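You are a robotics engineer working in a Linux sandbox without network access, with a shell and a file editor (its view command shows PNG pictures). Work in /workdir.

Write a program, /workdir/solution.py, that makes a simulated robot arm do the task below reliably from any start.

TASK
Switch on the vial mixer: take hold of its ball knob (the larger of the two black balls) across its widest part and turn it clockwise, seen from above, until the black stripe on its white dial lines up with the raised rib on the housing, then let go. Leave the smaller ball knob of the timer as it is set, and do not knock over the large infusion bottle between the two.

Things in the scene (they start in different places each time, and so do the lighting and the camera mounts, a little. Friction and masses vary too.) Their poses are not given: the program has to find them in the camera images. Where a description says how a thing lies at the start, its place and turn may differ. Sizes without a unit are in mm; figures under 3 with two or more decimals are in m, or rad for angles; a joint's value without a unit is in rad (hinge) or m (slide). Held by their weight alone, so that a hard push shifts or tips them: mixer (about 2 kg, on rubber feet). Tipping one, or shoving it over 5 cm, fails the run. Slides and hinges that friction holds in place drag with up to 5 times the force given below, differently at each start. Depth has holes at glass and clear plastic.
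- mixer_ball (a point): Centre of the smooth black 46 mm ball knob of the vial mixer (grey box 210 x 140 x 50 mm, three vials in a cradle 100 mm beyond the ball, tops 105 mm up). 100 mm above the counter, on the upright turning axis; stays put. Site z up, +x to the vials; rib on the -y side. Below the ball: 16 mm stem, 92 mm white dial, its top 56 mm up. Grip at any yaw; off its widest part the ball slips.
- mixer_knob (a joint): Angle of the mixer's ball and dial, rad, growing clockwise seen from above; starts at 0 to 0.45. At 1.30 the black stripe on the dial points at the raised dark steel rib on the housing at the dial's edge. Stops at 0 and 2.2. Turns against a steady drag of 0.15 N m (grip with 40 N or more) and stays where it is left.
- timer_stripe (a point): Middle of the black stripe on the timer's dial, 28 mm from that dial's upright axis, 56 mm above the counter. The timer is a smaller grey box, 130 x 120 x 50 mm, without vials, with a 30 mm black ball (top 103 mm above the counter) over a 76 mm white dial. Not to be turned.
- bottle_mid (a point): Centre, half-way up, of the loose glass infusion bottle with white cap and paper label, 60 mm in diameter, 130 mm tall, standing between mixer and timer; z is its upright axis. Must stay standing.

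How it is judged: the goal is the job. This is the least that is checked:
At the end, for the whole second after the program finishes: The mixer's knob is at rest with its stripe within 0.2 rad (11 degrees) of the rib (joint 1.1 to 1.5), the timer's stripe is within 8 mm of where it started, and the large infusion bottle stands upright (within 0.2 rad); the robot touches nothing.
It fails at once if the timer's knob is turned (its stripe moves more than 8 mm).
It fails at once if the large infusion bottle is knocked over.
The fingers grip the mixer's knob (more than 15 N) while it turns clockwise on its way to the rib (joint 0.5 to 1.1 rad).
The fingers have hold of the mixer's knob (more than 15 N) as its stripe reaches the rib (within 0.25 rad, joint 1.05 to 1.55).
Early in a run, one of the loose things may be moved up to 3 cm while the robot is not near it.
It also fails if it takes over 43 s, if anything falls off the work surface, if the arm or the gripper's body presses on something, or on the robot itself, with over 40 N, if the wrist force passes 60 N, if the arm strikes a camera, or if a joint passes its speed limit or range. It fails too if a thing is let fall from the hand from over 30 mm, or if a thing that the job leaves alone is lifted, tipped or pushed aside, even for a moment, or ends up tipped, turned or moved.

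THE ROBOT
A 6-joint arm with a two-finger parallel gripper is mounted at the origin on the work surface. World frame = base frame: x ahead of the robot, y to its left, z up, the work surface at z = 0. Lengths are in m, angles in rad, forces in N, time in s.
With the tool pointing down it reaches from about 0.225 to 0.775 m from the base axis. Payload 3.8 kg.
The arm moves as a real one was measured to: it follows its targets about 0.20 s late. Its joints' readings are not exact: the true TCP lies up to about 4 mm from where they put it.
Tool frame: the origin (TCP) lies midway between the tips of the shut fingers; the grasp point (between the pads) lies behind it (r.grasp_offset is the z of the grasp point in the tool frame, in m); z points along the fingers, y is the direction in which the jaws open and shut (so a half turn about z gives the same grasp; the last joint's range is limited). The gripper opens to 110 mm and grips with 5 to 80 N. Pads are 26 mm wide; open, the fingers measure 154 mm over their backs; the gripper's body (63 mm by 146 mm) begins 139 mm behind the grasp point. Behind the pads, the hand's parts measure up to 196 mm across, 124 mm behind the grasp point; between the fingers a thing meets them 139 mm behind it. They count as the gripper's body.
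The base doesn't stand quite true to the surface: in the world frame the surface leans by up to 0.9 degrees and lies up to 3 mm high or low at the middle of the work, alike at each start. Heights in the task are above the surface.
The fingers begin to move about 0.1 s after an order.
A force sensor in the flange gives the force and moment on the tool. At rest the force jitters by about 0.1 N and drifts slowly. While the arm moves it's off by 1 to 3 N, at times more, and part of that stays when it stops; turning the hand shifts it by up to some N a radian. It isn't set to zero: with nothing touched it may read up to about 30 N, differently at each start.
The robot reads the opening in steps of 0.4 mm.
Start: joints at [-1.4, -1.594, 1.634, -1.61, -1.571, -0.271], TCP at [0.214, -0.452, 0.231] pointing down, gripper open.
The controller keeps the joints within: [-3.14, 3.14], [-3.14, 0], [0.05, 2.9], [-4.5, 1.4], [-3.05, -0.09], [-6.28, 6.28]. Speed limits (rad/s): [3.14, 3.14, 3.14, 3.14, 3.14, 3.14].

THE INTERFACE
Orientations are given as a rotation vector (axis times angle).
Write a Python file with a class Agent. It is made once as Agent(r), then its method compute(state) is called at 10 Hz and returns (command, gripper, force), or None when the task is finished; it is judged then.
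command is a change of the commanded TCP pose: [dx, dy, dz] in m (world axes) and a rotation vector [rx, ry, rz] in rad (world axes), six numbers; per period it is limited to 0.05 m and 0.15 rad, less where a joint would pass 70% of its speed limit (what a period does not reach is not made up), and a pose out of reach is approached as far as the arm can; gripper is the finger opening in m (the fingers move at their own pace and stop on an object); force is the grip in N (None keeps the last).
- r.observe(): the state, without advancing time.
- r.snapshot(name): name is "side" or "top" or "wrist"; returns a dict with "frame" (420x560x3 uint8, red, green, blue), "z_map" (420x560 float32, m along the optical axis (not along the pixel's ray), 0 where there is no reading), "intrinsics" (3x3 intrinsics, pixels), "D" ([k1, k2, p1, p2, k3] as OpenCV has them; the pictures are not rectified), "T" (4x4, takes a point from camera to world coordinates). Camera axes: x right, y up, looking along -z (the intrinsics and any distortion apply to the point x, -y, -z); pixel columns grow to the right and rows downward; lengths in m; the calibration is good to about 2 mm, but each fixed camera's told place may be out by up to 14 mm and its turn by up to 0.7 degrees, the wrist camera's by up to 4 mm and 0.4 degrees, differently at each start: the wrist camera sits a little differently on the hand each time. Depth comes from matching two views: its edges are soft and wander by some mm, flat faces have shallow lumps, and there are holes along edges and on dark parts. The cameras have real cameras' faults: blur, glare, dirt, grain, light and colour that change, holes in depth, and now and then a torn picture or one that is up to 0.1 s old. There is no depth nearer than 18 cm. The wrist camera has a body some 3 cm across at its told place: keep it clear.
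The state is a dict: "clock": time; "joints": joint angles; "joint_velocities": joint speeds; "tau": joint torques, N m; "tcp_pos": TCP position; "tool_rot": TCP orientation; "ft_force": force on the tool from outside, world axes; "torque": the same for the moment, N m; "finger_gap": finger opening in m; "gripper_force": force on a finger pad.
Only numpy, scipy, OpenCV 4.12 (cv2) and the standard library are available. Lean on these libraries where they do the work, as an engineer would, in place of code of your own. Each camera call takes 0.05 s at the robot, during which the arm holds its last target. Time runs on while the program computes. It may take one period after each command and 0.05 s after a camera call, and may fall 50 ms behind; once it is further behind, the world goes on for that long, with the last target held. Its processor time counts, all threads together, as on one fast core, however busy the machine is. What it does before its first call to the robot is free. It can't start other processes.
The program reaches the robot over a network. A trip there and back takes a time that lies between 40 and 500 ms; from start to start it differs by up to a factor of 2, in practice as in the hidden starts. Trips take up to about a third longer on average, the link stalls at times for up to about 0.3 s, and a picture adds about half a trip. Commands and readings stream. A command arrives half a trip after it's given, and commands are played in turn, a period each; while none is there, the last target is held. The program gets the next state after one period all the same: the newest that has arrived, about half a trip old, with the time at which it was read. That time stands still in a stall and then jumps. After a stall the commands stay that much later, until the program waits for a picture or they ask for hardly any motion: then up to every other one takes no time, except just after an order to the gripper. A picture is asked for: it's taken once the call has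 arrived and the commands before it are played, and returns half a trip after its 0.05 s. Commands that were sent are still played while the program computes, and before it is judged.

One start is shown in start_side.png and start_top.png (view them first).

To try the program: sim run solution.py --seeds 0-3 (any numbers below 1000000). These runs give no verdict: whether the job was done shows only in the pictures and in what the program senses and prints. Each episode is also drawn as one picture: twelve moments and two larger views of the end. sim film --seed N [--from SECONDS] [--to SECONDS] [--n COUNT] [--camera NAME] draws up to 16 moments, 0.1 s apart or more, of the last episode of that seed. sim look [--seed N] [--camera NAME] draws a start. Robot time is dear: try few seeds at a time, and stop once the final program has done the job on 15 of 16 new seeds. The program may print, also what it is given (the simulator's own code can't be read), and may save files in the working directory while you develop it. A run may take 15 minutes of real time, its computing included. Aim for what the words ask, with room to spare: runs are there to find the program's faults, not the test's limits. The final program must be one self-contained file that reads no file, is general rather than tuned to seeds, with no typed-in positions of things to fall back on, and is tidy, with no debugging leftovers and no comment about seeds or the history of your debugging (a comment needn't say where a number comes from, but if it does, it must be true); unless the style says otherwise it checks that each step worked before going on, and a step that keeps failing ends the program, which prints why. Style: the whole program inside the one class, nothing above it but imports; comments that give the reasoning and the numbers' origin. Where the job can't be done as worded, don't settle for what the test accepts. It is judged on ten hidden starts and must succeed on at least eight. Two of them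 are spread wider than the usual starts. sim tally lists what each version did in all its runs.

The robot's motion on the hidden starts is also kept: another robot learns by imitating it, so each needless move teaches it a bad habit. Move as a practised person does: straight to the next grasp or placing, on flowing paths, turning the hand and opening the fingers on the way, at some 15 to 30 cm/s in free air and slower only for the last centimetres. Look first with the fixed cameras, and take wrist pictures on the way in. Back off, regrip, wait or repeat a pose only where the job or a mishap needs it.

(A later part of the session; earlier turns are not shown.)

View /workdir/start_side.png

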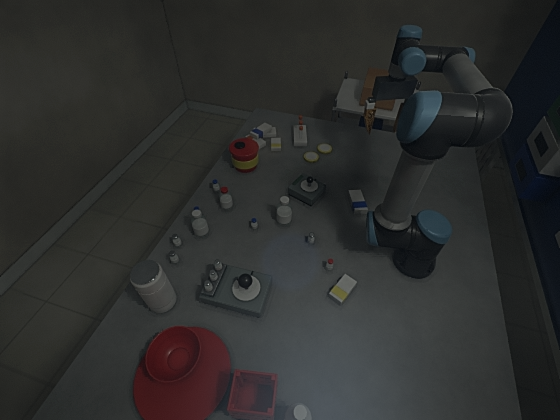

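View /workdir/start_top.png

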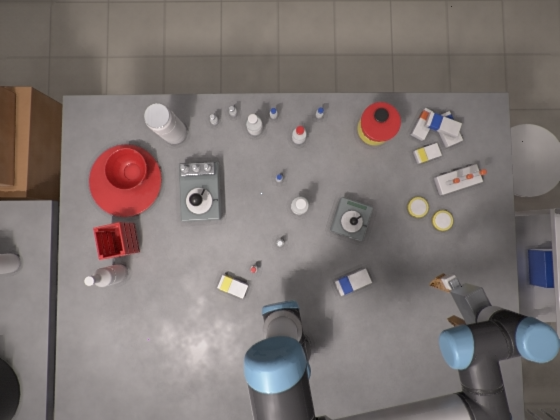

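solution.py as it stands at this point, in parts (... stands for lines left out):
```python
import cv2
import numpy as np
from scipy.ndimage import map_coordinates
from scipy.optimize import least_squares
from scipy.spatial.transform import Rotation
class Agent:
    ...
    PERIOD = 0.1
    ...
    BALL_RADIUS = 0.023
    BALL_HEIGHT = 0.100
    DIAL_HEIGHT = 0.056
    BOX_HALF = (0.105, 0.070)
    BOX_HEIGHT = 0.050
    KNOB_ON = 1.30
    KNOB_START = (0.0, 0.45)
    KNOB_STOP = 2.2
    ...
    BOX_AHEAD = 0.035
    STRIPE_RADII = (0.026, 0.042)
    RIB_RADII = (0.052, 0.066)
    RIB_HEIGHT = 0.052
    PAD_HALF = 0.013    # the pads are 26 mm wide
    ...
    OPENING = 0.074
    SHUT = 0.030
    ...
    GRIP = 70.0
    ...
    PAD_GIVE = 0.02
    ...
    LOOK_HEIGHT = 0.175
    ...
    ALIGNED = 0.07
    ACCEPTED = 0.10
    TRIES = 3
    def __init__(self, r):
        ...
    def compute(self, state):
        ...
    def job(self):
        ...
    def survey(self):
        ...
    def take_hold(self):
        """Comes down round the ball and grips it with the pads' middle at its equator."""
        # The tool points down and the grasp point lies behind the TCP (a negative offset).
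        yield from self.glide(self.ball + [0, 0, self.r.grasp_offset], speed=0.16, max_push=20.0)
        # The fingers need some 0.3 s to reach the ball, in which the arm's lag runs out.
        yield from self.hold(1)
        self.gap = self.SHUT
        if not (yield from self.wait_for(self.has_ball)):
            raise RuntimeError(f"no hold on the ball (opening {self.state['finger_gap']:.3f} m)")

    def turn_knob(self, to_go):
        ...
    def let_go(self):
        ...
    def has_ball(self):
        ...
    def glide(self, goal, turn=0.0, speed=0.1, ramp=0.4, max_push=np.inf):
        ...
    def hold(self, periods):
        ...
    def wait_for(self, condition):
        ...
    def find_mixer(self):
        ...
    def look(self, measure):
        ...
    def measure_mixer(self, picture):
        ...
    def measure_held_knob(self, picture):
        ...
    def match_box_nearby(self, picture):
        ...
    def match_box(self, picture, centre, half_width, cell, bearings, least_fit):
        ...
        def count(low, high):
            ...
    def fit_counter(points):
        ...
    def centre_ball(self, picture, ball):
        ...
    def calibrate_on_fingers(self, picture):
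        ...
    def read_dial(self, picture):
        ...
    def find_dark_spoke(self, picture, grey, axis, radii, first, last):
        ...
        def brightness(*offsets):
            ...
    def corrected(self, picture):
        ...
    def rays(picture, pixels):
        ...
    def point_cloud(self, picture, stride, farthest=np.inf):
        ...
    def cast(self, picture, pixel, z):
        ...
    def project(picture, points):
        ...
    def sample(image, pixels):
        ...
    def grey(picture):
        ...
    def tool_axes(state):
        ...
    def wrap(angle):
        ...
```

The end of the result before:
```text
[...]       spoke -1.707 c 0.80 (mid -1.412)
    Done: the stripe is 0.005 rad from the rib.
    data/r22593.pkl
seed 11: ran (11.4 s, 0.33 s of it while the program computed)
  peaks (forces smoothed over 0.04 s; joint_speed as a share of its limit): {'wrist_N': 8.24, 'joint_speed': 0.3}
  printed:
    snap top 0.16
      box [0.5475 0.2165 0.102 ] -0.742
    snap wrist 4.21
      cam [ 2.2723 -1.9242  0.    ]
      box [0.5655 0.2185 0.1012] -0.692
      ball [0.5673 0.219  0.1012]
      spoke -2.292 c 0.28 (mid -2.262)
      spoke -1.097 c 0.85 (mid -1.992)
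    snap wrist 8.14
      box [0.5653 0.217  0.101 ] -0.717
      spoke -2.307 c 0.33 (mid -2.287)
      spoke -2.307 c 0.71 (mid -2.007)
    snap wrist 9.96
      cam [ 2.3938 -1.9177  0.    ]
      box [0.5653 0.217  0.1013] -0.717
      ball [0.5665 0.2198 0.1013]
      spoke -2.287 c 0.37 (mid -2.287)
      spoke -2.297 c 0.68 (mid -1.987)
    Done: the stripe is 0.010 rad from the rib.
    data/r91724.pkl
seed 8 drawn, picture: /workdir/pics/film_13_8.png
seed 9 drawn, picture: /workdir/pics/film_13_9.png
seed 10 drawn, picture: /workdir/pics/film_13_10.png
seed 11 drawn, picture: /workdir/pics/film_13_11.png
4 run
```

```bash
cd /workdir; cat > f.py <<'E'
import pickle,numpy as np,sys
from solution import Agent as a
np.set_printoptions(precision=2,suppress=True,linewidth=200)
for f in sys.argv[1:]:
    d=pickle.load(open(f'data/{f}.pkl','rb'));L=d['log']
    sh=[i for i,l in enumerate(L) if l[0]['gripper_force']>50]
    s0,s1=L[sh[3]][0],L[sh[-2]][0];R=a.tool_axes(s0);R1=a.tool_axes(s1)
    d0=s0['tcp_pos']-L[sh[3]][1];d1=s1['tcp_pos']-L[sh[-2]][1]
    print(f,'deflect close',R.T@d0*1000,'resid e (tool)',np.linalg.solve((R-R1)[:2,:2],(d1-d0)[:2])*1000)
    if f==sys.argv[1]:
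      s0=L[sh[0]-2][0]
      for st,pos,hd,gap in L[sh[0]-5:sh[-1]+4]: print('%.2f'%st['clock'],(st['tcp_pos']-pos)*1000,'%.3f'%hd,(st['ft_force']-s0['ft_force']).round(1),(st['torque']-s0['torque']).round(2),gap,'%.4f %.1f'%(st['finger_gap'],st['gripper_force']))
E
python3 f.py r22593 r91724 r85513 r62162 r59057 r63949
```

View /workdir/pics/film_13_10.png

```text
r22593 deflect close [-0.05 -0.08 -0.38] resid e (tool) [ 0.25 -0.04]
5.09 [-0.07 -0.01  9.76] -0.637 [-0.1 -0.7 -0.4] [-0.02 -0.   -0.01] 0.03 0.0740 0.0
5.17 [-0.   -0.    7.27] -0.637 [-0.9 -0.4  0.5] [ 0.   -0.01 -0.01] 0.03 0.0740 0.0
5.29 [0.04 0.   4.  ] -0.637 [-0.3 -0.8  0.4] [ 0.01  0.   -0.01] 0.03 0.0740 0.0
5.39 [-0.03 -0.    1.72] -0.637 [0. 0. 0.] [0. 0. 0.] 0.03 0.0740 0.0
5.48 [-0.04 -0.    0.71] -0.637 [ 0.1 -0.   0.6] [-0.02 -0.02 -0.01] 0.03 0.0540 0.0
5.54 [-0.06 -0.1   0.44] -0.641 [-3.  -1.3  5.9] [-0.32  0.82 -0.02] 0.03 0.0411 70.0
5.68 [-0.01 -0.09  0.4 ] -0.669 [-4.4 -1.6  8.1] [-0.44  1.29 -0.  ] 0.03 0.0411 70.0
5.79 [-0.01 -0.09  0.38] -0.732 [-4.9 -1.7  8.8] [-0.44  1.39  0.  ] 0.03 0.0411 70.0
5.89 [-0.   -0.09  0.38] -0.820 [-4.4 -1.6  8.8] [-0.44  1.4   0.05] 0.03 0.0411 70.0
5.99 [-0.   -0.09  0.38] -0.912 [-4.8 -1.4  9.1] [-0.46  1.42  0.22] 0.03 0.0411 70.0
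6.08 [-0.   -0.09  0.38] -1.003 [-4.8 -1.4  8.8] [-0.54  1.37  0.71] 0.03 0.0411 70.0
6.18 [-0.01 -0.09  0.38] -1.095 [-5.4 -2.9  8.7] [-0.63  1.42  0.74] 0.03 0.0411 70.0
6.27 [-0.02 -0.1   0.38] -1.186 [-4.7 -3.1  8.5] [-0.7   1.45  0.77] 0.03 0.0411 70.0
6.39 [-0.03 -0.13  0.38] -1.278 [-5.  -2.2  9. ] [-0.84  1.53  0.81] 0.03 0.0411 70.0
6.49 [-0.05 -0.15  0.37] -1.369 [-5.6 -2.1  9. ] [-0.93  1.57  0.83] 0.03 0.0411 70.0
6.58 [-0.06 -0.16  0.37] -1.457 [-6.  -1.1  8.6] [-1.02  1.65  0.86] 0.03 0.0411 70.0
6.69 [-0.08 -0.17  0.37] -1.521 [-5.1 -2.6  9.5] [-1.15  1.73  0.86] 0.03 0.0411 70.0
6.78 [-0.1  -0.18  0.37] -1.549 [-6.2 -2.1  9.8] [-1.21  1.82  0.83] 0.03 0.0411 70.0
6.88 [-0.12 -0.19  0.37] -1.552 [-6.1 -1.2 10.2] [-1.34  1.94  0.85] 0.03 0.0411 70.0
6.94 [-0.13 -0.2   0.37] -1.552 [-6.2 -1.7 10.9] [-1.36  1.98  0.83] 0.03 0.0411 70.0
7.08 [-0.16 -0.21  0.37] -1.552 [-7.  -1.2 10.1] [-1.47  2.11  0.77] 0.03 0.0411 70.0
7.18 [-0.17 -0.21  0.37] -1.552 [-6.5 -1.   9.7] [-1.5   2.19  0.78] 0.03 0.0411 70.0
7.29 [-0.18 -0.22  0.37] -1.552 [-7.  -1.8 10.4] [-1.56  2.21  0.75] 0.074 0.0411 70.0
7.66 [-0.18 -0.22  0.37] -1.552 [-7.1 -1.2 10.5] [-1.57  2.22  0.74] 0.074 0.0411 70.0
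7.77 [-0.19 -0.21  0.37] -1.552 [-7.1 -0.9  9.9] [-1.54  2.28  0.64] 0.074 0.0418 40.7
7.87 [ 0.    0.   -0.62] -1.552 [0.1 1.6 0.4] [-0.59  0.12  0.04] 0.074 0.0662 0.0
7.97 [ 0.    0.   -6.46] -1.552 [0.1 1.7 0.8] [-0.6   0.13  0.04] 0.074 0.0729 0.0
r91724 deflect close [-0.01  0.26 -0.29] resid e (tool) [ 0.51 -0.03]
r85513 deflect close [-0.01  0.2  -0.25] resid e (tool) [ 0.33 -0.05]
r62162 deflect close [-0.04 -0.05 -0.24] resid e (tool) [ 0.2  -0.04]
r59057 deflect close [-0.04 -0.17 -0.24] resid e (tool) [-0.22  0.06]
r63949 deflect close [-0.05 -0.29 -0.23] resid e (tool) [-0.22 -0.02]
```

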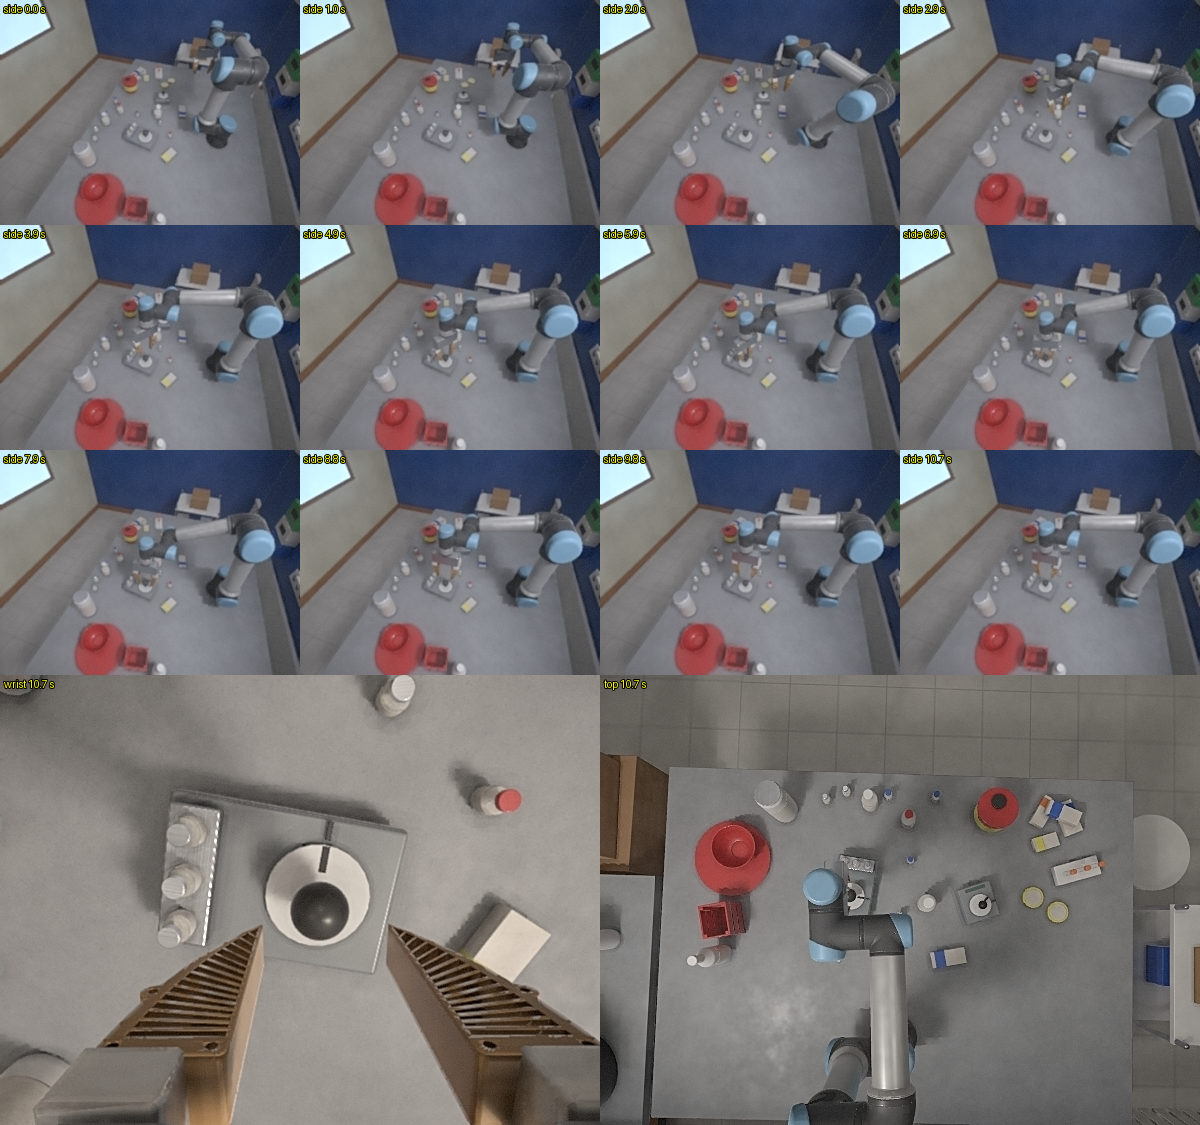

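```bash
cd /workdir; python3 - <<'E'
s=open('solution.py').read()
a='''        # The fingers need some 0.3 s to reach the ball, in which the arm's lag runs out.
        yield from self.hold(1)'''
assert a in s
s=s.replace(a,'''        # The arm runs late: were it still sinking as the pads bite, it would press on the knob.
        yield from self.hold(2)''')
open('solution.py','w').write(s)
E
cat > stress.py <<'E'
import pickle,numpy as np,cv2,glob
from solution import Agent
rng=np.random.default_rng(0);res={}
for f in sorted(glob.glob('data/r*.pkl')):
    d=pickle.load(open(f,'rb'));P=d['pics']
    for w in (P[1],P[-1]):
        def run(p):
            a=Agent(None);a.ball,a.yaw=a.match_box(P[0][1],np.array([.45,0]),.55,.007,np.arange(-np.pi,np.pi,.12),.55)
            a.state=w[2];a.pos=w[3];t=a.measure_mixer(p);return a.ball,t
        b0,t0=run(w[1]);im=w[1]['frame'].astype('f4');Y,X=np.mgrid[:420,:560]
        for k in('haze','dark','grain','blur','speck','tear'):
            if k=='haze':
                al=.8*np.exp(-((X-300-rng.normal()*20)**2+(Y-190-rng.normal()*20)**2)/2/60**2)[...,None];q=cv2.GaussianBlur(im,(0,0),1.5)*(1-al)+al*170+rng.normal(0,3,im.shape)
            if k=='dark': q=im*.25+rng.normal(0,5,im.shape)
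            if k=='grain': q=im+rng.normal(0,18,im.shape)
            if k=='blur': q=cv2.GaussianBlur(im,(0,0),3)
            if k=='speck':
                al=.7*np.exp(-((X-310-rng.normal()*20)**2+(Y-180-rng.normal()*15)**2)/2/8**2)[...,None];q=im*(1-al)
            if k=='tear': r=rng.integers(150,250);q=im.copy();q[r:]=np.roll(q[r:],rng.choice([-8,8]),1)
            try:
                b,t=run({**w[1],'frame':q.clip(0,255).astype('u1')});res.setdefault(k,[]).append((np.linalg.norm(b-b0)*1000,abs(t-t0)))
            except RuntimeError as e: print(k,e)
for k,v in res.items(): print(k,len(v),np.max(v,0).round(3))
E
python3 stress.py; cat solution.py
```

```text
haze the stripe is not clear
tear the ball's outline is not clear
haze the stripe is not clear
tear the ball's outline is not clear
haze 18 [0.302 0.04 ]
dark 20 [0.369 0.03 ]
grain 20 [0.201 0.025]
blur 20 [0.3  0.04]
speck 20 [0.214 0.03 ]
tear 18 [6.72 0.14]
import cv2
import numpy as np
from scipy.ndimage import map_coordinates
from scipy.optimize import least_squares
from scipy.spatial.transform import Rotation


class Agent:
    """Switches on the vial mixer by turning its ball knob until the stripe meets the rib.

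    A fixed camera finds the mixer by its shape, a wrist picture on the way in places the
    ball, stripe and rib exactly, and the hand takes the ball from above and turns about
    its own axis, which is then the knob's. Lengths are in m, angles in rad, forces in N.
    Bearings are anticlockwise from world +x, so a clockwise turn lowers them.
    """

    PERIOD = 0.1

    # The mixer, from the task's description.
    BALL_RADIUS = 0.023
    BALL_HEIGHT = 0.100
    DIAL_HEIGHT = 0.056
    BOX_HALF = (0.105, 0.070)
    BOX_HEIGHT = 0.050
    KNOB_ON = 1.30
    KNOB_START = (0.0, 0.45)
    KNOB_STOP = 2.2
    # Measured in the pictures: how far the box's middle lies from the ball toward the
    # vials, the stretches of radius that stripe and rib cover, and the rib's half height.
    BOX_AHEAD = 0.035
    STRIPE_RADII = (0.026, 0.042)
    RIB_RADII = (0.052, 0.066)
    RIB_HEIGHT = 0.052

    PAD_HALF = 0.013    # the pads are 26 mm wide
    # 14 mm of air each side of the ball. The fingers' backs then stay within 60 mm of the
    # axis, inside the box's outline, so they cannot reach the bottle or the vials.
    OPENING = 0.074
    SHUT = 0.030
    # The drag is at most 5 x 0.15 N m; across 46 mm, 70 N holds that down to a friction
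    # coefficient of 0.23.
    GRIP = 70.0
    # The dial was seen to end about this far behind the hand, as the soft pads give.
    PAD_GIVE = 0.02
    # Fingertip height for looking: 45 mm over the bottle, the tallest thing near the knob.
    LOOK_HEIGHT = 0.175
    # Of the 0.2 rad allowed: a third (3 mm at the dial's edge) to let go, and half for the
    # check afterwards, so that measuring noise does not cause a second grasp.
    ALIGNED = 0.07
    ACCEPTED = 0.10
    TRIES = 3

    def __init__(self, r):
        self.r = r
        self.gap = self.OPENING
        self.state = None
        self.pos = None                    # commanded TCP position
        self.heading = None                # commanded bearing of the hand's camera side
        self.ball = None                   # best estimate of the ball's centre
        self.yaw = None                    # ... and of the vials' bearing from it
        self.camera_error = np.zeros(3)    # wrist camera, told minus true place, tool frame
        self.steps = self.job()

    def compute(self, state):
        self.state = state
        try:
            command = next(self.steps, None)
        except RuntimeError as why:
            print(f"Stopped: {why}")
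            return None
        return None if command is None else (command, self.gap, self.GRIP)

    # ------------------------------------------------------------------ the job

    def job(self):
        """Yields one command per period until the knob is seen to be set."""
        self.pos = np.array(self.state["tcp_pos"], float)
        camera_side = -self.tool_axes(self.state)[:, 0]
        self.heading = np.arctan2(camera_side[1], camera_side[0])

        self.find_mixer()
        # With the camera on the stripe's side, neither ball nor fingers hide the stripe or
        # the rib, before or after the turn.
        stripe = self.yaw - np.pi / 2 + self.KNOB_ON - np.mean(self.KNOB_START)
        yield from self.glide([*self.ball[:2], self.LOOK_HEIGHT],
                              turn=self.wrap(stripe - self.heading), speed=0.28, ramp=0.6)
        to_go = yield from self.survey()

        for _ in range(self.TRIES):
            try:
                yield from self.take_hold()
                yield from self.turn_knob(to_go)
            except RuntimeError as why:
                print(f"Letting go to look again: {why}")
            yield from self.let_go()
            to_go = yield from self.survey()
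            if abs(to_go) < self.ACCEPTED:
                print(f"Done: the stripe is {abs(to_go):.3f} rad from the rib.")
                return
        raise RuntimeError(f"the stripe is {to_go:.2f} rad from the rib after {self.TRIES} grasps")

    def survey(self):
        """Measures the mixer from above the knob; returns the turn still to make.

        Only if a finger or dirt on the lens spoils the view does the hand move for another.
        """
        left = np.array([-np.sin(self.heading), np.cos(self.heading)])
        for aside in (0.01, -0.02, 0.025):
            try:
                return (yield from self.look(self.measure_mixer))
            except RuntimeError as why:
                print(f"Moving for a better view: {why}")
            yield from self.glide([*(self.ball[:2] + aside * left), self.LOOK_HEIGHT])
        return (yield from self.look(self.measure_mixer))

    def take_hold(self):
        """Comes down round the ball and grips it with the pads' middle at its equator."""
        # The tool points down and the grasp point lies behind the TCP (a negative offset).
        yield from self.glide(self.ball + [0, 0, self.r.grasp_offset], speed=0.16, max_push=20.0)
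        # The arm runs late: were it still sinking as the pads bite, it would press on the knob.
        yield from self.hold(2)
        self.gap = self.SHUT
        if not (yield from self.wait_for(self.has_ball)):
            raise RuntimeError(f"no hold on the ball (opening {self.state['finger_gap']:.3f} m)")

    def turn_knob(self, to_go):
        """Turns clockwise by to_go and, before letting go, makes up for any slip."""
        for _ in range(self.TRIES):
            yield from self.glide(self.pos, turn=-(to_go + np.sign(to_go) * self.PAD_GIVE),
                                  max_push=30.0)
            to_go = yield from self.look(self.measure_held_knob)
            if not self.has_ball():
                raise RuntimeError("the ball slipped out of the fingers")
            if abs(to_go) < self.ALIGNED:
                return
        raise RuntimeError("the knob does not follow the hand")

    def let_go(self):
        """Opens, and rises to the looking height once the pads are off the ball."""
        self.gap = self.OPENING
        clear = 2 * self.BALL_RADIUS + 0.004
        if not (yield from self.wait_for(lambda: self.state["finger_gap"] > clear)):
            raise RuntimeError("the fingers do not open")
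        yield from self.glide([*self.pos[:2], self.LOOK_HEIGHT], speed=0.2)

    def has_ball(self):
        """The pads give a few mm, so the held ball reads a little under its 46 mm."""
        return (self.state["gripper_force"] > 0.7 * self.GRIP
                and 0.036 < self.state["finger_gap"] < 0.049)

    # ------------------------------------------------------------------ motion

    def glide(self, goal, turn=0.0, speed=0.1, ramp=0.4, max_push=np.inf):
        """Moves to goal on one smooth curve, turning the hand by `turn` on the way.

        The curve sets out level and arrives upright, so sideways travel is over before the
        fingers come down among things. It gives up if the force changes by max_push; the
        sensor's own drift in a move is under 10 N.
        """
        start, goal, heading = self.pos, np.array(goal, float), self.heading
        corner = np.array([goal[0], goal[1], start[2]])
        t = np.linspace(0, 1, 200)[:, None]
        curve = (1 - t) ** 2 * start + 2 * t * (1 - t) * corner + t ** 2 * goal
        arc = np.r_[0, np.cumsum(np.linalg.norm(np.diff(curve, axis=0), axis=1))]

        # Steady pace (the hand turns at up to 1 rad/s) between eased ends.
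        periods = int(np.ceil((max(arc[-1] / speed, abs(turn), ramp) + ramp) / self.PERIOD))
        elapsed = (np.arange(periods) + 0.5) * self.PERIOD
        ease = np.minimum(np.minimum(elapsed, elapsed[::-1]) / ramp, 1)
        pace = np.sin(ease * np.pi / 2) ** 2

        resting_force = np.array(self.state["ft_force"])
        for share in np.cumsum(pace) / pace.sum():
            push = np.linalg.norm(self.state["ft_force"] - resting_force)
            if push > max_push:
                raise RuntimeError(f"the hand met a force of {push:.0f} N")
            pos = np.array([np.interp(share * arc[-1], arc, axis) for axis in curve.T])
            bearing = heading + share * turn
            command = np.r_[pos - self.pos, 0, 0, bearing - self.heading]
            self.pos, self.heading = pos, bearing
            yield command

    def hold(self, periods):
        for _ in range(periods):
            yield np.zeros(6)

    def wait_for(self, condition):
        """Holds until the condition is met; 2.5 s covers the fingers, a trip and a stall."""
        for _ in range(25):
            if condition():
                return True
            yield from self.hold(1)
        return False

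    # ------------------------------------------------------------------ looking

    def find_mixer(self):
        """Rough ball place and box bearing from a fixed camera.

        Only depth is used: glare and dirt can wash out even the black ball's colour.
        """
        for name in ("top", "side", "top", "side"):
            try:
                # Searched: a square that covers the arm's reach in front of its base.
                self.ball, self.yaw = self.match_box(
                    self.r.snapshot(name), centre=np.array([0.45, 0.0]), half_width=0.55,
                    cell=0.007, bearings=np.arange(-np.pi, np.pi, 0.12), least_fit=0.55)
                return
            except RuntimeError as why:
                fault = why
        raise RuntimeError(f"the fixed cameras are no help: {fault}")

    def look(self, measure):
        """Measures in a wrist picture, and takes another if that one will not do."""
        for _ in range(2):
            # The arm runs 0.2 s late; at rest, a stale picture is as good as a fresh one.
            yield from self.hold(3)
            picture = self.r.snapshot("wrist")
            self.state = self.r.observe()
            try:
                return measure(picture)
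            except RuntimeError as why:
                fault = why
        raise RuntimeError(f"no usable wrist picture: {fault}")

    def measure_mixer(self, picture):
        """Updates ball and box, which may have been moved; returns the turn still to make."""
        self.calibrate_on_fingers(picture)
        picture = self.corrected(picture)
        self.ball, self.yaw = self.match_box_nearby(picture)
        self.ball = self.centre_ball(picture, self.ball)
        return self.read_dial(picture)

    def measure_held_knob(self, picture):
        """The turn still to make. The ball is in the hand, but the drag may turn the box."""
        picture = self.corrected(picture)
        _, self.yaw = self.match_box_nearby(picture)
        return self.read_dial(picture)

    def match_box_nearby(self, picture):
        """The close-up fit. The fingers hide part of the box, so a lower score will do."""
        return self.match_box(picture, centre=self.ball[:2], half_width=0.22, cell=0.004,
                              bearings=self.yaw + np.arange(-0.4, 0.41, 0.025), least_fit=0.48)

    def match_box(self, picture, centre, half_width, cell, bearings, least_fit):
        """Fits the mixer's shape to the depth in a square about `centre`.

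        Returns the ball's place and the bearing of the vials from it. A whole, clean view
        would score 1; the mixer scores about 0.8, the timer and the clutter about 0.45.
        """
        points = self.point_cloud(picture, 2)
        points = points[(np.abs(points[:, :2] - centre) < half_width).all(axis=1)]
        plane = self.fit_counter(points)
        height = points[:, 2] - points[:, :2] @ plane[:2] - plane[2]

        # Low points slide up their rays to the level of the box's top. That closes the blind
        # strip behind the box, so every side of its outline is sharp.
        to_eye = picture["T"][:3, 3] - points
        rise = np.clip(self.BOX_HEIGHT - height, 0, 0.075)
        places = points[:, :2] + to_eye[:, :2] * (rise / to_eye[:, 2])[:, None]
        size = int(2 * half_width / cell) + 1
        origin = centre - half_width
        index = np.clip(((places - origin) / cell).astype(int), 0, size - 1) @ [size, 1]

        def count(low, high):
            # Blurred a little, to bridge the gaps between a distant camera's points.
            cells = np.bincount(index, (height > low) & (height < high), size * size)
            return cv2.GaussianBlur(cells.reshape(size, size).astype(np.float32), (0, 0), 0.7)

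        # Height bands: counter, box top (50 mm) with dial and cradle, ball top (123 mm).
        # Holes in the depth and anything higher, such as the hand, count for nothing.
        seen = np.maximum(count(-0.025, 0.14), 0.1)
        raised = (count(0.035, 0.08) - count(-0.025, 0.035)) / seen
        ball_high = count(0.09, 0.135) / seen
        ticks = np.arange(-int(0.19 / cell), int(0.19 / cell) + 1) * cell
        x, y = np.meshgrid(ticks, ticks, indexing="ij")
        disc = (np.hypot(x, y) < self.BALL_RADIUS).astype(np.float32)
        ball_fit = cv2.filter2D(ball_high, -1, disc / disc.sum(), borderType=cv2.BORDER_CONSTANT)

        best_fit, best = -np.inf, None
        for yaw in bearings:
            along = x * np.cos(yaw) + y * np.sin(yaw) - self.BOX_AHEAD
            across = y * np.cos(yaw) - x * np.sin(yaw)
            outside = np.maximum(np.abs(along) - self.BOX_HALF[0],
                                 np.abs(across) - self.BOX_HALF[1])
            # Raised inside the outline and low in a 25 mm margin round it; each is worth 0.4.
            box = np.clip(0.5 - outside / cell, 0, 1)
            margin = np.clip(0.5 - (outside - 0.025) / cell, 0, 1) - box
            kernel = (box / box.sum() - margin / margin.sum()).astype(np.float32)
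            box_fit = cv2.filter2D(raised, -1, kernel, borderType=cv2.BORDER_CONSTANT)
            _, fit, _, (column, row) = cv2.minMaxLoc(0.4 * box_fit + 0.2 * ball_fit)
            if fit > best_fit:
                xy = origin + (np.array([row, column]) + 0.5) * cell
                best_fit = fit
                best = np.r_[xy, xy @ plane[:2] + plane[2] + self.BALL_HEIGHT], yaw
        if best_fit < least_fit:
            raise RuntimeError(f"nothing has the mixer's shape (best fit {best_fit:.2f})")
        return best

    @staticmethod
    def fit_counter(points):
        """The counter as z = a x + b y + c, fitted to ever closer points."""
        points = points[::5]
        design = np.c_[points[:, :2], np.ones(len(points))]
        plane = np.zeros(3)
        for band in (0.035, 0.015, 0.008, 0.005):
            near = np.abs(points[:, 2] - design @ plane) < band
            if near.sum() < 100:
                raise RuntimeError("the counter does not show in the depth")
            plane = np.linalg.lstsq(design[near], points[near, 2], rcond=None)[0]
        return plane

    def centre_ball(self, picture, ball):
        """Refines the ball's centre from its dark outline against the white dial.

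        The circle's radius is left free, as glare from the dial eats into the outline.
        """
        grey = cv2.GaussianBlur(self.grey(picture), (0, 0), 1.0)
        depth = (picture["T"][:3, 3] - ball) @ picture["T"][:3, 2]
        radius = picture["intrinsics"][0, 0] * self.BALL_RADIUS / depth
        circle = np.r_[self.project(picture, ball), radius]
        around = np.linspace(0, 2 * np.pi, 72, endpoint=False)
        out = np.c_[np.cos(around), np.sin(around)]
        for reach in (10, 4):    # pixels searched either side of the expected outline
            radii = circle[2] + np.arange(-reach, reach, 0.25)
            spokes = circle[:2] + radii[:, None] * out[:, None]
            rise = np.gradient(self.sample(grey, spokes), axis=1)
            edge = spokes[np.arange(len(out)), rise.argmax(axis=1)]
            fit = least_squares(lambda c: np.linalg.norm(edge - c[:2], axis=1) - c[2], circle,
                                loss="cauchy")
            circle = fit.x
        if np.mean(np.abs(fit.fun) < 1.2) < 0.6 or abs(circle[2] / radius - 1) > 0.15:
            raise RuntimeError("the ball's outline is not clear")
        return self.cast(picture, circle[:2], ball[2])

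    def calibrate_on_fingers(self, picture):
        """Finds the wrist camera's sideways error from where its depth puts the fingers.

        Left in, that error (up to 4 mm and 0.4 degrees) puts the grip off centre, and the
        fingers would drag the mixer along as they close and turn.
        """
        tcp = np.array(self.state["tcp_pos"])
        if np.linalg.norm(tcp - self.pos) > 0.003:
            raise RuntimeError("the arm has not reached its target")
        x, y, z = ((self.point_cloud(picture, 1, farthest=0.25) - tcp) @ self.tool_axes(self.state)).T
        half_gap = self.state["finger_gap"] / 2
        # 10 to 40 mm behind the tips the fingers are far enough from the lens to have depth.
        near_tips = (z < -0.01) & (z > -0.04) & (np.abs(x) < 0.03)

        # The two gripping faces lie evenly about the tool's axis.
        face = near_tips & (np.abs(x) < 0.007) & (np.abs(np.abs(y) - half_gap) < 0.008)
        faces = y[face & (y > 0)] - half_gap, y[face & (y < 0)] + half_gap
        errors = [np.median(points) for points in faces if len(points) > 20]
        # The flanks toward the camera lie half a pad from it. They are ribbed, and the
        # lower quartile picks the ribs' crests.
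        flank = near_tips & (np.abs(np.abs(y) - half_gap - 0.008) < 0.005)
        if errors and flank.sum() > 100:
            self.camera_error = np.array([np.percentile(x[flank], 25) + self.PAD_HALF,
                                          np.mean(errors), 0])
        else:
            print("The fingers have no depth; the wrist camera's place is left as it is.")

    def read_dial(self, picture):
        """The clockwise turn that would bring the stripe to the rib."""
        grey = np.log(self.grey(picture) + 8)
        foot = self.ball - [0, 0, self.BALL_HEIGHT]
        # The rib is on the box's -y side. Steel on grey paint can be too faint to see,
        # and then the box's outline alone gives its bearing.
        rib = self.yaw - np.pi / 2
        seen, contrast = self.find_dark_spoke(picture, grey, foot + [0, 0, self.RIB_HEIGHT],
                                              self.RIB_RADII, rib - 0.12, rib + 0.12)
        if contrast > 0.05:
            rib = seen
        stripe, contrast = self.find_dark_spoke(picture, grey, foot + [0, 0, self.DIAL_HEIGHT],
                                                self.STRIPE_RADII,
                                                rib + self.KNOB_ON - self.KNOB_STOP,
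                                                rib + self.KNOB_ON + 0.2)
        if contrast < 0.1:
            raise RuntimeError("the stripe is not clear")
        return stripe - rib

    def find_dark_spoke(self, picture, grey, axis, radii, first, last):
        """Bearing and contrast of the best dark radial line between two bearings.

        A line must be darker than both its sides, which rules out the edges of shadows.
        """
        bearings = np.arange(first, last, 0.005)
        out = np.c_[np.cos(bearings), np.sin(bearings), np.zeros(len(bearings))][:, None]
        sideways = np.cross([0, 0, 1], out)
        spokes = axis + np.linspace(*radii, 12)[:, None] * out

        def brightness(*offsets):
            pixels = self.project(picture, np.array([spokes + d * sideways for d in offsets]))
            return self.sample(grey, pixels).mean(axis=(0, 2))

        middle = brightness(-0.002, 0, 0.002)
        left, right = brightness(0.006, 0.008), brightness(-0.006, -0.008)
        contrast = np.minimum(left, right) - middle
        best = contrast.argmax()
        return bearings[best], contrast[best]

    # ------------------------------------------------------------------ picture geometry

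    def corrected(self, picture):
        """The wrist picture with the camera put where the fingers say it is."""
        pose = np.array(picture["T"])
        pose[:3, 3] -= self.tool_axes(self.state) @ self.camera_error
        return {**picture, "T": pose}

    @staticmethod
    def rays(picture, pixels):
        """World directions through pixels, scaled to a depth of 1."""
        flat = cv2.undistortPoints(np.array(pixels, float).reshape(-1, 1, 2),
                                   picture["intrinsics"], picture["D"])[:, 0]
        return np.c_[flat[:, 0], -flat[:, 1], -np.ones(len(flat))] @ picture["T"][:3, :3].T

    def point_cloud(self, picture, stride, farthest=np.inf):
        depth = picture["z_map"][::stride, ::stride]
        rows, columns = np.nonzero((depth > 0) & (depth < farthest))
        if len(rows) == 0:
            return np.empty((0, 3))
        rays = self.rays(picture, np.c_[columns, rows] * stride)
        return picture["T"][:3, 3] + rays * depth[rows, columns, None]

    def cast(self, picture, pixel, z):
        """The point at height z that a pixel shows."""
        eye, ray = picture["T"][:3, 3], self.rays(picture, pixel)[0]
        return eye + ray * (z - eye[2]) / ray[2]

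    @staticmethod
    def project(picture, points):
        local = (points - picture["T"][:3, 3]) @ picture["T"][:3, :3] * [1, -1, -1]
        pixels, _ = cv2.projectPoints(local.reshape(-1, 3), np.zeros(3), np.zeros(3),
                                      picture["intrinsics"], picture["D"])
        return pixels.reshape(*points.shape[:-1], 2)

    @staticmethod
    def sample(image, pixels):
        return map_coordinates(image, [pixels[..., 1], pixels[..., 0]], order=1, mode="nearest")

    @staticmethod
    def grey(picture):
        return cv2.cvtColor(picture["frame"], cv2.COLOR_RGB2GRAY).astype(np.float32)

    @staticmethod
    def tool_axes(state):
        return Rotation.from_rotvec(np.array(state["tool_rot"])).as_matrix()

    @staticmethod
    def wrap(angle):
        return (angle + np.pi) % (2 * np.pi) - np.pi
```

```bash
cd /workdir; python3 - <<'E'
s=open('solution.py').read()
def rep(a,b):
    global s
    assert a in s,a
    s=s.replace(a,b)
rep('''        x, y, z = ((self.point_cloud(picture, 1, farthest=0.25) - tcp) @ self.tool_axes(self.state)).T
''','''        nearby = self.point_cloud(picture, 1, farthest=0.25)
        x, y, z = ((nearby - tcp) @ self.tool_axes(self.state)).T
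''')
rep('''    PAD_HALF = 0.013    # the pads are 26 mm wide
    # 14 mm of air each side of the ball. The fingers' backs then stay within 60 mm of the
    # axis, inside''','''    # The pads are 26 mm wide.
    PAD_HALF = 0.013
    # 14 mm of air each side of the ball. The fingers' backs are then about 60 mm from the
    # axis, inside''')
rep('''        if contrast < 0.1:
''','''        # Contrasts are steps in log brightness: a clean stripe gives 0.6 or more.
        if contrast < 0.08:
''')
rep('''        if np.mean(np.abs(fit.fun)''','''        # Most of the edge must lie on the circle; its size also tells it from the timer's ball.
        if np.mean(np.abs(fit.fun)''')
open('solution.py','w').write(s)
E
sim run solution.py --seeds 100-107
```

```text
seed 100: ran (10.49 s, 0.28 s of it while the program computed)
  peaks (forces smoothed over 0.04 s; joint_speed as a share of its limit): {'wrist_N': 7.39, 'joint_speed': 0.3}
  printed:
    Done: the stripe is 0.005 rad from the rib.
seed 101: ran (10.0 s, 0.27 s of it while the program computed)
  peaks (forces smoothed over 0.04 s; joint_speed as a share of its limit): {'wrist_N': 1.67, 'joint_speed': 0.3}
  printed:
    Done: the stripe is 0.015 rad from the rib.
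seed 102: ran (11.08 s, 0.25 s of it while the program computed)
  peaks (forces smoothed over 0.04 s; joint_speed as a share of its limit): {'wrist_N': 3.24, 'joint_speed': 0.31}
  printed:
    Done: the stripe is 0.000 rad from the rib.
seed 103: ran (10.2 s, 0.27 s of it while the program computed)
  peaks (forces smoothed over 0.04 s; joint_speed as a share of its limit): {'wrist_N': 3.5, 'joint_speed': 0.3}
  printed:
    Done: the stripe is 0.030 rad from the rib.
seed 104: ran (11.17 s, 0.26 s of it while the program computed)
  peaks (forces smoothed over 0.04 s; joint_speed as a share of its limit): {'wrist_N': 8.56, 'joint_speed': 0.31}
  printed:
    Done: the stripe is 0.000 rad from the rib.
seed 105: ran (11.4 s, 0.25 s of it while the program computed)
  peaks (forces smoothed over 0.04 s; joint_speed as a share of its limit): {'wrist_N': 8.65, 'joint_speed': 0.3}
  printed:
    Done: the stripe is 0.005 rad from the rib.
seed 106: ran (9.69 s, 0.18 s of it while the program computed)
  peaks (forces smoothed over 0.04 s; joint_speed as a share of its limit): {'wrist_N': 6.27, 'joint_speed': 0.3}
  printed:
    Done: the stripe is 0.020 rad from the rib.
seed 107: ran (10.57 s, 0.24 s of it while the program computed)
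  peaks (forces smoothed over 0.04 s; joint_speed as a share of its limit): {'wrist_N': 10.6, 'joint_speed': 0.29}
  printed:
    Done: the stripe is 0.025 rad from the rib.
seed 100 drawn, picture: /workdir/pics/film_21_100.png
seed 101 drawn, picture: /workdir/pics/film_21_101.png
seed 102 drawn, picture: /workdir/pics/film_21_102.png
seed 103 drawn, picture: /workdir/pics/film_21_103.png
seed 104 drawn, picture: /workdir/pics/film_21_104.png
seed 105 drawn, picture: /workdir/pics/film_21_105.png
seed 106 drawn, picture: /workdir/pics/film_21_106.png
seed 107 drawn, picture: /workdir/pics/film_21_107.png
8 run
```

```bash
cd /workdir; sim run solution.py --seeds 108-115 | grep -v drawn; python3 - <<'E'
import cv2,numpy as np,glob
for k,rng in enumerate([range(100,108),range(108,116)]):
    t=[]
    for s in rng:
        im=cv2.imread(glob.glob(f'pics/film_*_{s}.png')[0])[675:]
        x=np.hstack([im[60:360,130:500],im[70:370,700:1130]]);cv2.putText(x,str(s),(5,20),0,.7,(0,255,255),2);t.append(x)
    cv2.imwrite(f'end{k}.png',np.vstack([np.hstack(t[i:i+2]) for i in range(0,8,2)]))
E
sim tally
```

View /workdir/end0.png

View /workdir/end1.png

```text
seed 108: ran (10.53 s, 0.21 s of it while the program computed)
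  peaks (forces smoothed over 0.04 s; joint_speed as a share of its limit): {'wrist_N': 9.11, 'joint_speed': 0.3}
  printed:
    Done: the stripe is 0.015 rad from the rib.
seed 109: ran (9.57 s, 0.22 s of it while the program computed)
  peaks (forces smoothed over 0.04 s; joint_speed as a share of its limit): {'wrist_N': 12.47, 'joint_speed': 0.31}
  printed:
    Done: the stripe is 0.000 rad from the rib.
seed 110: ran (9.07 s, 0.27 s of it while the program computed)
  peaks (forces smoothed over 0.04 s; joint_speed as a share of its limit): {'wrist_N': 5.19, 'joint_speed': 0.3}
  printed:
    Done: the stripe is 0.025 rad from the rib.
seed 111: ran (10.39 s, 0.21 s of it while the program computed)
  peaks (forces smoothed over 0.04 s; joint_speed as a share of its limit): {'wrist_N': 7.31, 'joint_speed': 0.3}
  printed:
    Done: the stripe is 0.005 rad from the rib.
seed 112: ran (10.97 s, 0.28 s of it while the program computed)
  peaks (forces smoothed over 0.04 s; joint_speed as a share of its limit): {'wrist_N': 5.79, 'joint_speed': 0.31}
  printed:
    Done: the stripe is 0.020 rad from the rib.
seed 113: ran (11.4 s, 0.28 s of it while the program computed)
  peaks (forces smoothed over 0.04 s; joint_speed as a share of its limit): {'wrist_N': 7.15, 'joint_speed': 0.3}
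  printed:
    Done: the stripe is 0.005 rad from the rib.
seed 114: ran (9.49 s, 0.28 s of it while the program computed)
  peaks (forces smoothed over 0.04 s; joint_speed as a share of its limit): {'wrist_N': 4.09, 'joint_speed': 0.3}
  printed:
    Done: the stripe is 0.005 rad from the rib.
seed 115: ran (9.46 s, 0.28 s of it while the program computed)
  peaks (forces smoothed over 0.04 s; joint_speed as a share of its limit): {'wrist_N': 10.6, 'joint_speed': 0.3}
  printed:
    Done: the stripe is 0.015 rad from the rib.
8 run
version 1, grab.py: 1 runs, on seeds 0; peak wrist force 0 N, highest fall 0 mm, largest shift of a thing to be left alone 0 mm
version 2, explore.py: 2 runs, on seeds 0-1; peak wrist force 8 N, highest fall 0 mm, largest shift of a thing to be left alone 0 mm
version 3, dev.py: 4 runs, on seeds 2-5; peak wrist force 9 N, highest fall 0 mm, largest shift of a thing to be left alone 0 mm
version 4, dev.py: 2 runs, on seeds 6-7; peak wrist force 6 N, highest fall 0 mm, largest shift of a thing to be left alone 0 mm
version 5, dev.py: 4 runs, on seeds 8-11; peak wrist force 12 N, highest fall 0 mm, largest shift of a thing to be left alone 0 mm
version 6, solution.py as it stands: 16 runs, on seeds 100-115; peak wrist force 12 N, highest fall 0 mm, largest shift of a thing to be left alone 0 mm
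```

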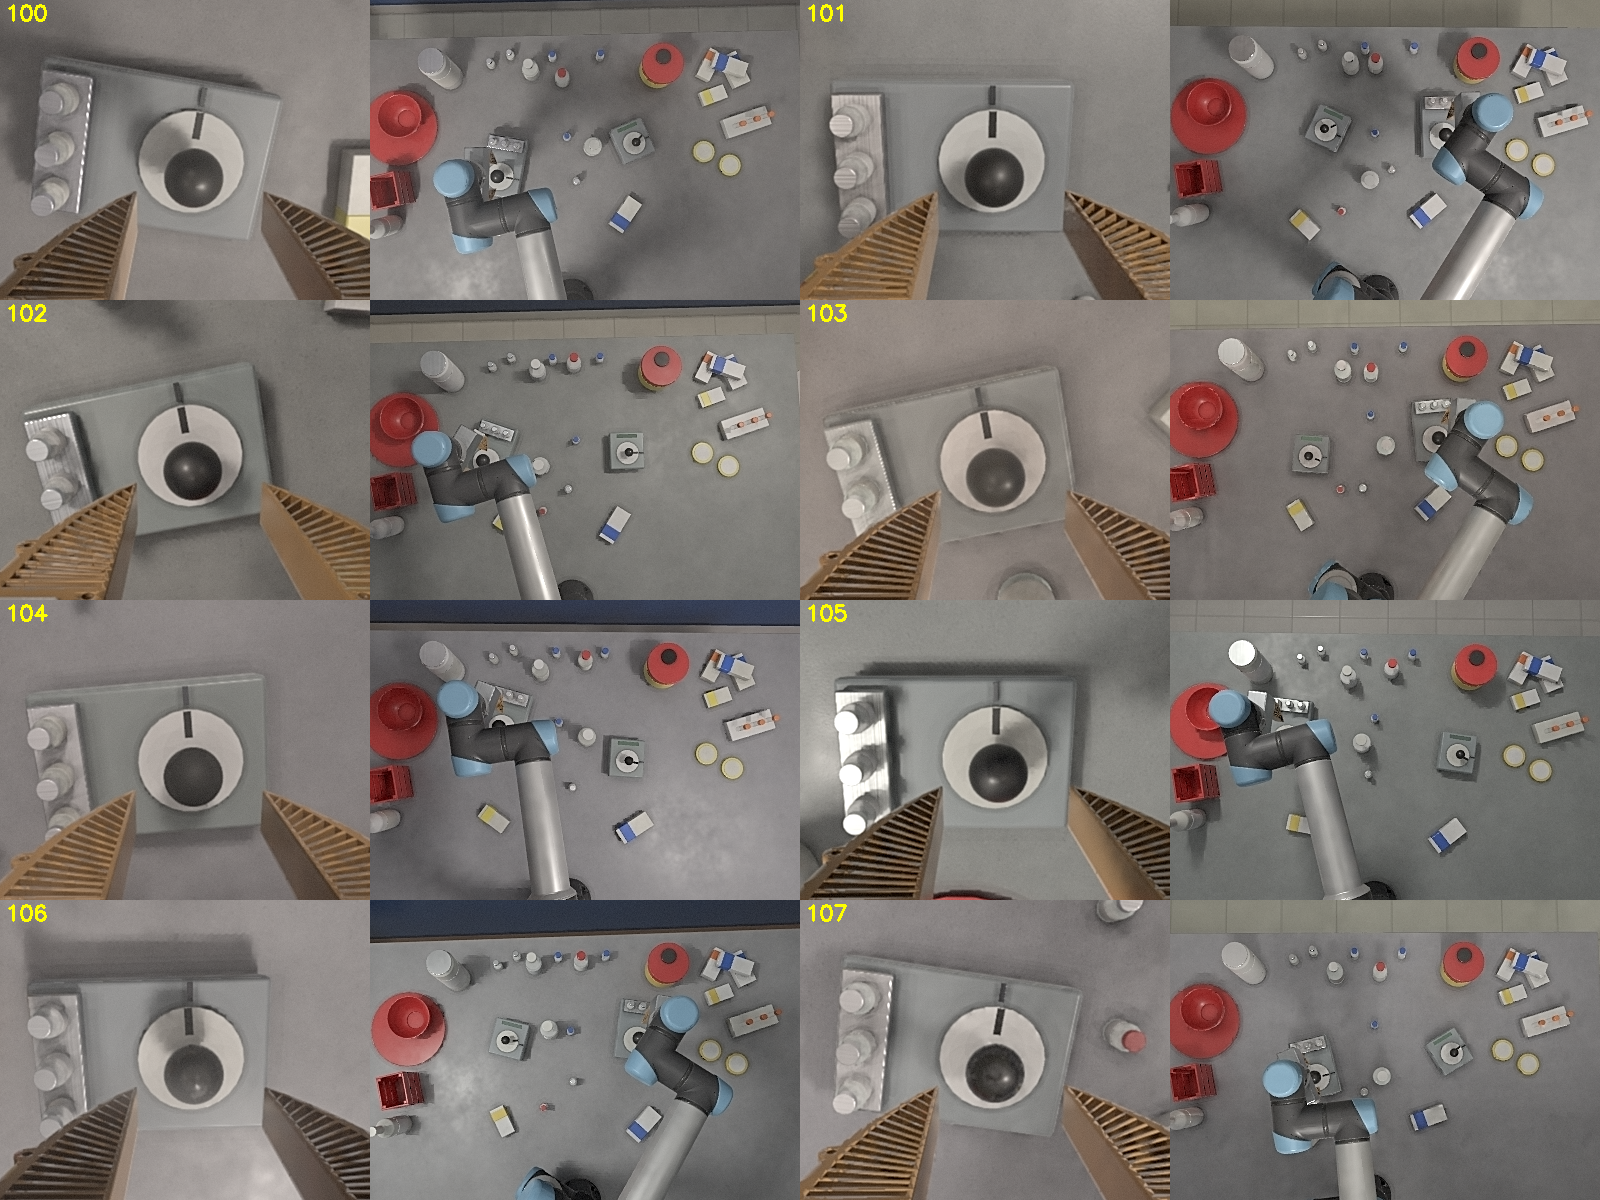

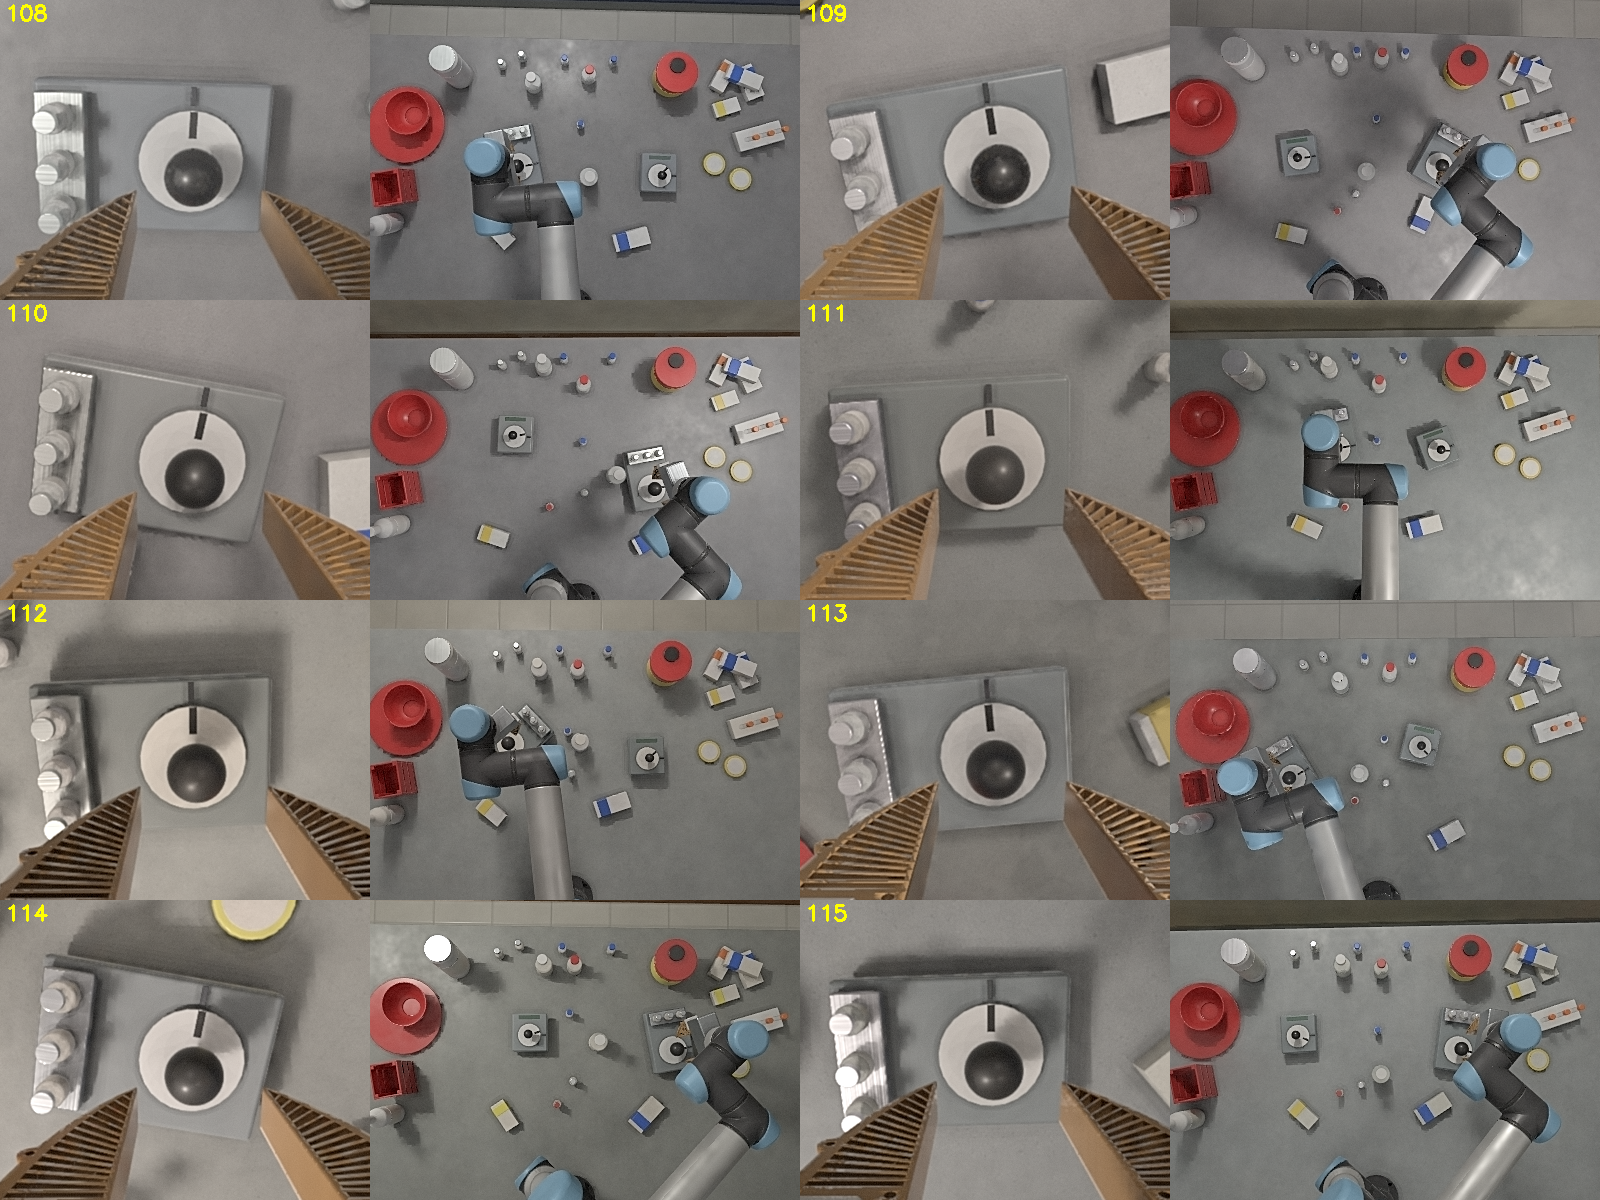

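```bash
cd /workdir; rm -rf data __pycache__ dev.py tail.py inj.py off.py m.py f.py stress.py grab.py explore.py t.png t2.png end0.png end1.png; ls; sim tally | tail -1
```

```text
pics
solution.py
start_side.png
start_top.png
version 6, solution.py as it stands: 16 runs, on seeds 100-115; peak wrist force 12 N, highest fall 0 mm, largest shift of a thing to be left alone 0 mm
```

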